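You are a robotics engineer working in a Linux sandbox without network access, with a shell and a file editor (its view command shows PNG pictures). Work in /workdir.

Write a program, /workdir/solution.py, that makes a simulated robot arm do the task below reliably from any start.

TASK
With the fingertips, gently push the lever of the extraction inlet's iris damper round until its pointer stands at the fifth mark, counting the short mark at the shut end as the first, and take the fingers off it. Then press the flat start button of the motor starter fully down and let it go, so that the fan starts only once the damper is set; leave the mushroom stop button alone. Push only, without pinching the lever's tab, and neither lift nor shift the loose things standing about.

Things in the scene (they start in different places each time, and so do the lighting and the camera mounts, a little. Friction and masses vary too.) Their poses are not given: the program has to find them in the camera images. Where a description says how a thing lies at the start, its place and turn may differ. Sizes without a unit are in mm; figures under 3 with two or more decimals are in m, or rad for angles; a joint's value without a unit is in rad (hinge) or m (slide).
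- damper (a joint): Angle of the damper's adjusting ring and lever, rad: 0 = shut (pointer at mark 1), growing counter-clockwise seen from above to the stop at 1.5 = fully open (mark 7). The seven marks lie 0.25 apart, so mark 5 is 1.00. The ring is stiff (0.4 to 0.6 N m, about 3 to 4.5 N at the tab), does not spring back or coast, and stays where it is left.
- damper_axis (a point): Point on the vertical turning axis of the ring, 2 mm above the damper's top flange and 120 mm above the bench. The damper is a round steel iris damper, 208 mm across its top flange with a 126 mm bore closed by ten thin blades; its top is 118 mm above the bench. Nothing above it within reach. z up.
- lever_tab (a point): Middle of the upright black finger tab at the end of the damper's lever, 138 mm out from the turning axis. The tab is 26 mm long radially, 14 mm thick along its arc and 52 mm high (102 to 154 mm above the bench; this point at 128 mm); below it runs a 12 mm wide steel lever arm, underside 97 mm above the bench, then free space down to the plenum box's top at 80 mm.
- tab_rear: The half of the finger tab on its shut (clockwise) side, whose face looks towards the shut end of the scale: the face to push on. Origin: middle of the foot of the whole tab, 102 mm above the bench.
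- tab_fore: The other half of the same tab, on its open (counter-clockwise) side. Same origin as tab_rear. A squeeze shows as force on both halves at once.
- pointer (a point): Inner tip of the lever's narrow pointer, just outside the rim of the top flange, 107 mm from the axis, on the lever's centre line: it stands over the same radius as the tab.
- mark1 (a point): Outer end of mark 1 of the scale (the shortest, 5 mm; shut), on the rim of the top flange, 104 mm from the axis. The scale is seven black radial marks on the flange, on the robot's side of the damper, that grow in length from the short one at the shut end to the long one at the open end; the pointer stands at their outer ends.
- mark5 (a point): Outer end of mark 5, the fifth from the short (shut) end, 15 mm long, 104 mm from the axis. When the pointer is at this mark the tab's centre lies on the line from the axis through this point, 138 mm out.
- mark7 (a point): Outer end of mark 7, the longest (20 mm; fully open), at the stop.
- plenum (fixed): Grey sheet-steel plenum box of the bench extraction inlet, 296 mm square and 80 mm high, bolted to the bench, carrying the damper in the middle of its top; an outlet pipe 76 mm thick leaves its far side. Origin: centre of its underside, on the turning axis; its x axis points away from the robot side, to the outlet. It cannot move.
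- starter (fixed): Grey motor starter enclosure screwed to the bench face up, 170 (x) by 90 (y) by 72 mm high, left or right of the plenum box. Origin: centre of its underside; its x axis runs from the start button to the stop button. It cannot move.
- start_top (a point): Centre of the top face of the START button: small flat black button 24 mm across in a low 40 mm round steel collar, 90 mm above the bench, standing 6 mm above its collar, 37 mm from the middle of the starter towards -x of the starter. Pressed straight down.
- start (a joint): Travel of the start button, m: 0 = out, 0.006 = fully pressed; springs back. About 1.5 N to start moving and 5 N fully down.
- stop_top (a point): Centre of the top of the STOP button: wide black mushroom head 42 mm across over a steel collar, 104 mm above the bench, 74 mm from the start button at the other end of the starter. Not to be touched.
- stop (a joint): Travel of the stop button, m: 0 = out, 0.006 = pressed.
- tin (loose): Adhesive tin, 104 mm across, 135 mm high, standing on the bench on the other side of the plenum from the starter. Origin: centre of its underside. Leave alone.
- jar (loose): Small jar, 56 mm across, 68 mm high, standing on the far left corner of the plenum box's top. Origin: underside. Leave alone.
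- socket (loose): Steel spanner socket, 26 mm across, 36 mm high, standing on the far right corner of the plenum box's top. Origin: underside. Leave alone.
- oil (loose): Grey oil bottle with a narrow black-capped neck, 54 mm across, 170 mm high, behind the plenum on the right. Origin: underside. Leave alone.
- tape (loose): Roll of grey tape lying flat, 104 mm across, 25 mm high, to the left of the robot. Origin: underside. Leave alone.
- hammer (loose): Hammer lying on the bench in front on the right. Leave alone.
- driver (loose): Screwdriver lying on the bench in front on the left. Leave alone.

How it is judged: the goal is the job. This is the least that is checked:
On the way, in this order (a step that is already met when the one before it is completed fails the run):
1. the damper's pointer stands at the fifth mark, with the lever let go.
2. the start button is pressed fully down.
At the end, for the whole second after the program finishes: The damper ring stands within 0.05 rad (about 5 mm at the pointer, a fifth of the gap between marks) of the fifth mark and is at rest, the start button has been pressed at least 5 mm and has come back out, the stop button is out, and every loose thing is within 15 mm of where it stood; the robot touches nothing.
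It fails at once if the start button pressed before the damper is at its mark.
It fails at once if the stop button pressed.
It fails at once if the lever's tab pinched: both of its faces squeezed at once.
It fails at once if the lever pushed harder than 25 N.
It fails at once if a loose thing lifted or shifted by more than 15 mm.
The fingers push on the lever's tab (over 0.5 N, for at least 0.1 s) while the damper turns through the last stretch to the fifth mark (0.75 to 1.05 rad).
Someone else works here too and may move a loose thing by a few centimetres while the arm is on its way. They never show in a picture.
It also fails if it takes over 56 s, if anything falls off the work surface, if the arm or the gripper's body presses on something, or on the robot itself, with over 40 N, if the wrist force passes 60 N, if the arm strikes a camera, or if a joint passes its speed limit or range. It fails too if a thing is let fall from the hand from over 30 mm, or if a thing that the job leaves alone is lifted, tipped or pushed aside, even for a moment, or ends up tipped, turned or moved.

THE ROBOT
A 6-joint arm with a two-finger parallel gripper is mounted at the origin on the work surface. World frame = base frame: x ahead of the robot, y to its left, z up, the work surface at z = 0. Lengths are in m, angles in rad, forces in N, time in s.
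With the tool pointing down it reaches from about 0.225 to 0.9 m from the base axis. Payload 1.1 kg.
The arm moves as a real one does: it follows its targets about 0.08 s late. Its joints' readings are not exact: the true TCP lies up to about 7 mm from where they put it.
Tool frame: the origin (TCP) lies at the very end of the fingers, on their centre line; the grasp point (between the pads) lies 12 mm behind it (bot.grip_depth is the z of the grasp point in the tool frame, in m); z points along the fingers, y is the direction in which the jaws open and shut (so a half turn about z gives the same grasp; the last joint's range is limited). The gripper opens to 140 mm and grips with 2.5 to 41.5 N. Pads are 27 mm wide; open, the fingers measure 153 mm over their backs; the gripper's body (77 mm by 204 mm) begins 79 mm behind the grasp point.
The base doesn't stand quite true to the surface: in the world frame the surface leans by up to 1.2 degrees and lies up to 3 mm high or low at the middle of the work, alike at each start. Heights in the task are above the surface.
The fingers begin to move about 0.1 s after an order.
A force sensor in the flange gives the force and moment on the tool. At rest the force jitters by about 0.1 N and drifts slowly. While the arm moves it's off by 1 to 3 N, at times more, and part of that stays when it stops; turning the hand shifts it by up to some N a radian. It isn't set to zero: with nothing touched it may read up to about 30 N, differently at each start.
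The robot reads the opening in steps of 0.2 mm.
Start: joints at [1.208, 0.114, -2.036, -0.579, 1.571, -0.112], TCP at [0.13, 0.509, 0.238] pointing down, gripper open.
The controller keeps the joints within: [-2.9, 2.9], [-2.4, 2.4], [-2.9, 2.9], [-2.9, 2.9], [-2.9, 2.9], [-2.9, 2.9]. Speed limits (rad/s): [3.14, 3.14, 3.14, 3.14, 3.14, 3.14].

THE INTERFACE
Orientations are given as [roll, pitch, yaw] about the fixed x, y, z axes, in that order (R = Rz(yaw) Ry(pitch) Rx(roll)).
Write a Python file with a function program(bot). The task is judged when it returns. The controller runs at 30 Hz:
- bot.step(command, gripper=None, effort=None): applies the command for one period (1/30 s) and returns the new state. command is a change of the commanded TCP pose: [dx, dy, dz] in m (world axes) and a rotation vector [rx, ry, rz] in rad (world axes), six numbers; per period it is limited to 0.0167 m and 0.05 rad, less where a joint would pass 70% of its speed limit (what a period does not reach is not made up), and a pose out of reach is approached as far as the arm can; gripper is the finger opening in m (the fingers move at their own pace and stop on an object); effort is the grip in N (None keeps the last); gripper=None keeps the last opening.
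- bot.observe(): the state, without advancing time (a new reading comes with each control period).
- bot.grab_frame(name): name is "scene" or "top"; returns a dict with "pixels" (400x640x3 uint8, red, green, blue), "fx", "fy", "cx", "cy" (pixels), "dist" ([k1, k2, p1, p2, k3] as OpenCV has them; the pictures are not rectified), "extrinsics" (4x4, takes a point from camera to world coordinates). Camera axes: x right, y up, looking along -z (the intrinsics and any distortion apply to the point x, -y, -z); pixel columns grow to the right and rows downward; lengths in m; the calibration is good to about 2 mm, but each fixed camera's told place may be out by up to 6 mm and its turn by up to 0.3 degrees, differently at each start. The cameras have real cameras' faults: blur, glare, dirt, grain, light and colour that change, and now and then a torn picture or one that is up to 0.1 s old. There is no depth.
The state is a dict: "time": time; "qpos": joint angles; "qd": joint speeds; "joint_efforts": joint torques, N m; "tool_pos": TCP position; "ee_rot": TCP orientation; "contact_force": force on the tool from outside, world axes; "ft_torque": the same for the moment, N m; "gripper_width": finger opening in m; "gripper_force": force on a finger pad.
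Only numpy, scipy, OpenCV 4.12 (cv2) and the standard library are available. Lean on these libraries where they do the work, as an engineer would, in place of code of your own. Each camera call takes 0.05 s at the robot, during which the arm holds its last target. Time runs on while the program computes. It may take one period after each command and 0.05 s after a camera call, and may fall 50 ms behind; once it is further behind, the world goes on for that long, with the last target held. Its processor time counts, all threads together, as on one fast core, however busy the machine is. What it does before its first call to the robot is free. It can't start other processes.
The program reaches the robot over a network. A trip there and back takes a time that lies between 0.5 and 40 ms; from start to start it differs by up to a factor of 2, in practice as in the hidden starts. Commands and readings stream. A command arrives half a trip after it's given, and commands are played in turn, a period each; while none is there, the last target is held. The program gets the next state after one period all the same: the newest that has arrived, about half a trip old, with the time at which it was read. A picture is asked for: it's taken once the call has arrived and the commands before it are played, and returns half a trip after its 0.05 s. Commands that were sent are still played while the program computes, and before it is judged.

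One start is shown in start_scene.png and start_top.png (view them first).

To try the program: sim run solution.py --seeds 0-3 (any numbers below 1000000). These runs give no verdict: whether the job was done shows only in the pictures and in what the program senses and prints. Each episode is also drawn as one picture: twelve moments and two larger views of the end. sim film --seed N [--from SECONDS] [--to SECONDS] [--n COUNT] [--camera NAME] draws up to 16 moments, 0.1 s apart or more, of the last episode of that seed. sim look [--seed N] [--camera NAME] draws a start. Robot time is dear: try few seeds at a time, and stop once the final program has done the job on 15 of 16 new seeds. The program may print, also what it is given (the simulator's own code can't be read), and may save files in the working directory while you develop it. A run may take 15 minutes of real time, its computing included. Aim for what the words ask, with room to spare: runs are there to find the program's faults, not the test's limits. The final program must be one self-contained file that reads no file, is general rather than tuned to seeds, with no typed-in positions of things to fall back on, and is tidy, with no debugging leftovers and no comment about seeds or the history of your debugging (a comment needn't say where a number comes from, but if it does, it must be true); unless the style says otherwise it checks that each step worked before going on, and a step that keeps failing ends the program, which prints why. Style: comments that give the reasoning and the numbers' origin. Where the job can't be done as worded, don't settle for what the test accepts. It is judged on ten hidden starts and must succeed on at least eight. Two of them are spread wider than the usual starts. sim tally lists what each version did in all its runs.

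View /workdir/start_scene.png

View /workdir/start_top.png

```bash
cd /workdir; ls -la; sim --help; sim run --help; sim look --help; sim film --help; nproc; python3 -c "import cv2,scipy,numpy;print(cv2.__version__,scipy.__version__,numpy.__version__)"; pip list 2>/dev/null
```

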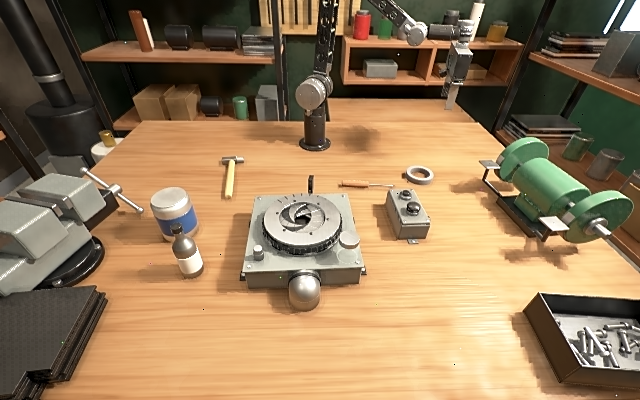

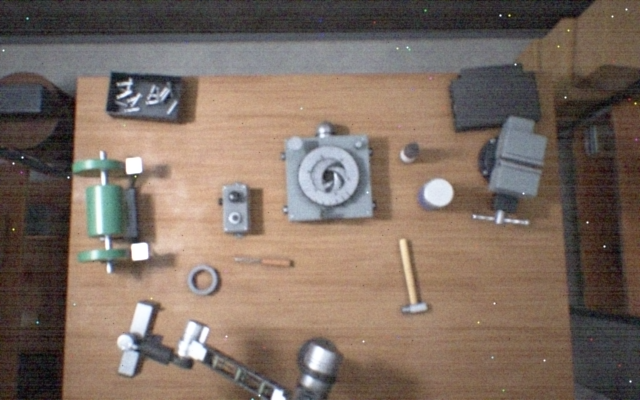

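```text
total 740
drwxr-xr-x  3 agent agent   4096 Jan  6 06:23 .
drwxr-xr-x 23 root  root    4096 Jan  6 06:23 ..
drwxr-xr-x  2 agent agent   4096 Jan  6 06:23 pics
-rw-r--r--  1 agent agent 344673 Jan  1  1970 start_scene.png
-rw-r--r--  1 agent agent 397123 Jan  1  1970 start_top.png
usage: sim [-h] {run,look,film,tally} ...

positional arguments:
  {run,look,film,tally}

options:
  -h, --help            show this help message and exit
usage: sim run [-h] [--seeds SEEDS] [--film] program

positional arguments:
  program

options:
  -h, --help     show this help message and exit
  --seeds SEEDS
  --film
usage: sim look [-h] [--seed SEED] [--camera CAMERA]

options:
  -h, --help       show this help message and exit
  --seed SEED
  --camera CAMERA
usage: sim film [-h] [--seed SEED] [--from START] [--to STOP] [--n N]
                [--camera CAMERA]

options:
  -h, --help       show this help message and exit
  --seed SEED
  --from START
  --to STOP
  --n N
  --camera CAMERA
4
4.12.0 1.16.1 2.3.5
```

```bash
cd /workdir; ls pics; for s in 0 1 2; do sim look --seed $s; done; sim look --seed 0 --camera top; ls -la pics; sim tally
```

```text
picture: /workdir/pics/look_1.png
picture: /workdir/pics/look_2.png
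picture: /workdir/pics/look_3.png
picture: /workdir/pics/look_4.png
total 1556
drwxr-xr-x 2 agent agent   4096 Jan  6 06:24 .
drwxr-xr-x 3 agent agent   4096 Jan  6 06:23 ..
-rw-r--r-- 1 agent agent 633652 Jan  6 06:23 look_1.png
-rw-r--r-- 1 agent agent 351589 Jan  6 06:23 look_2.png
-rw-r--r-- 1 agent agent 343805 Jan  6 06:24 look_3.png
-rw-r--r-- 1 agent agent 253089 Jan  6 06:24 look_4.png
no runs yet
```

View /workdir/pics/look_1.png

View /workdir/pics/look_2.png

View /workdir/pics/look_3.png

View /workdir/pics/look_4.png

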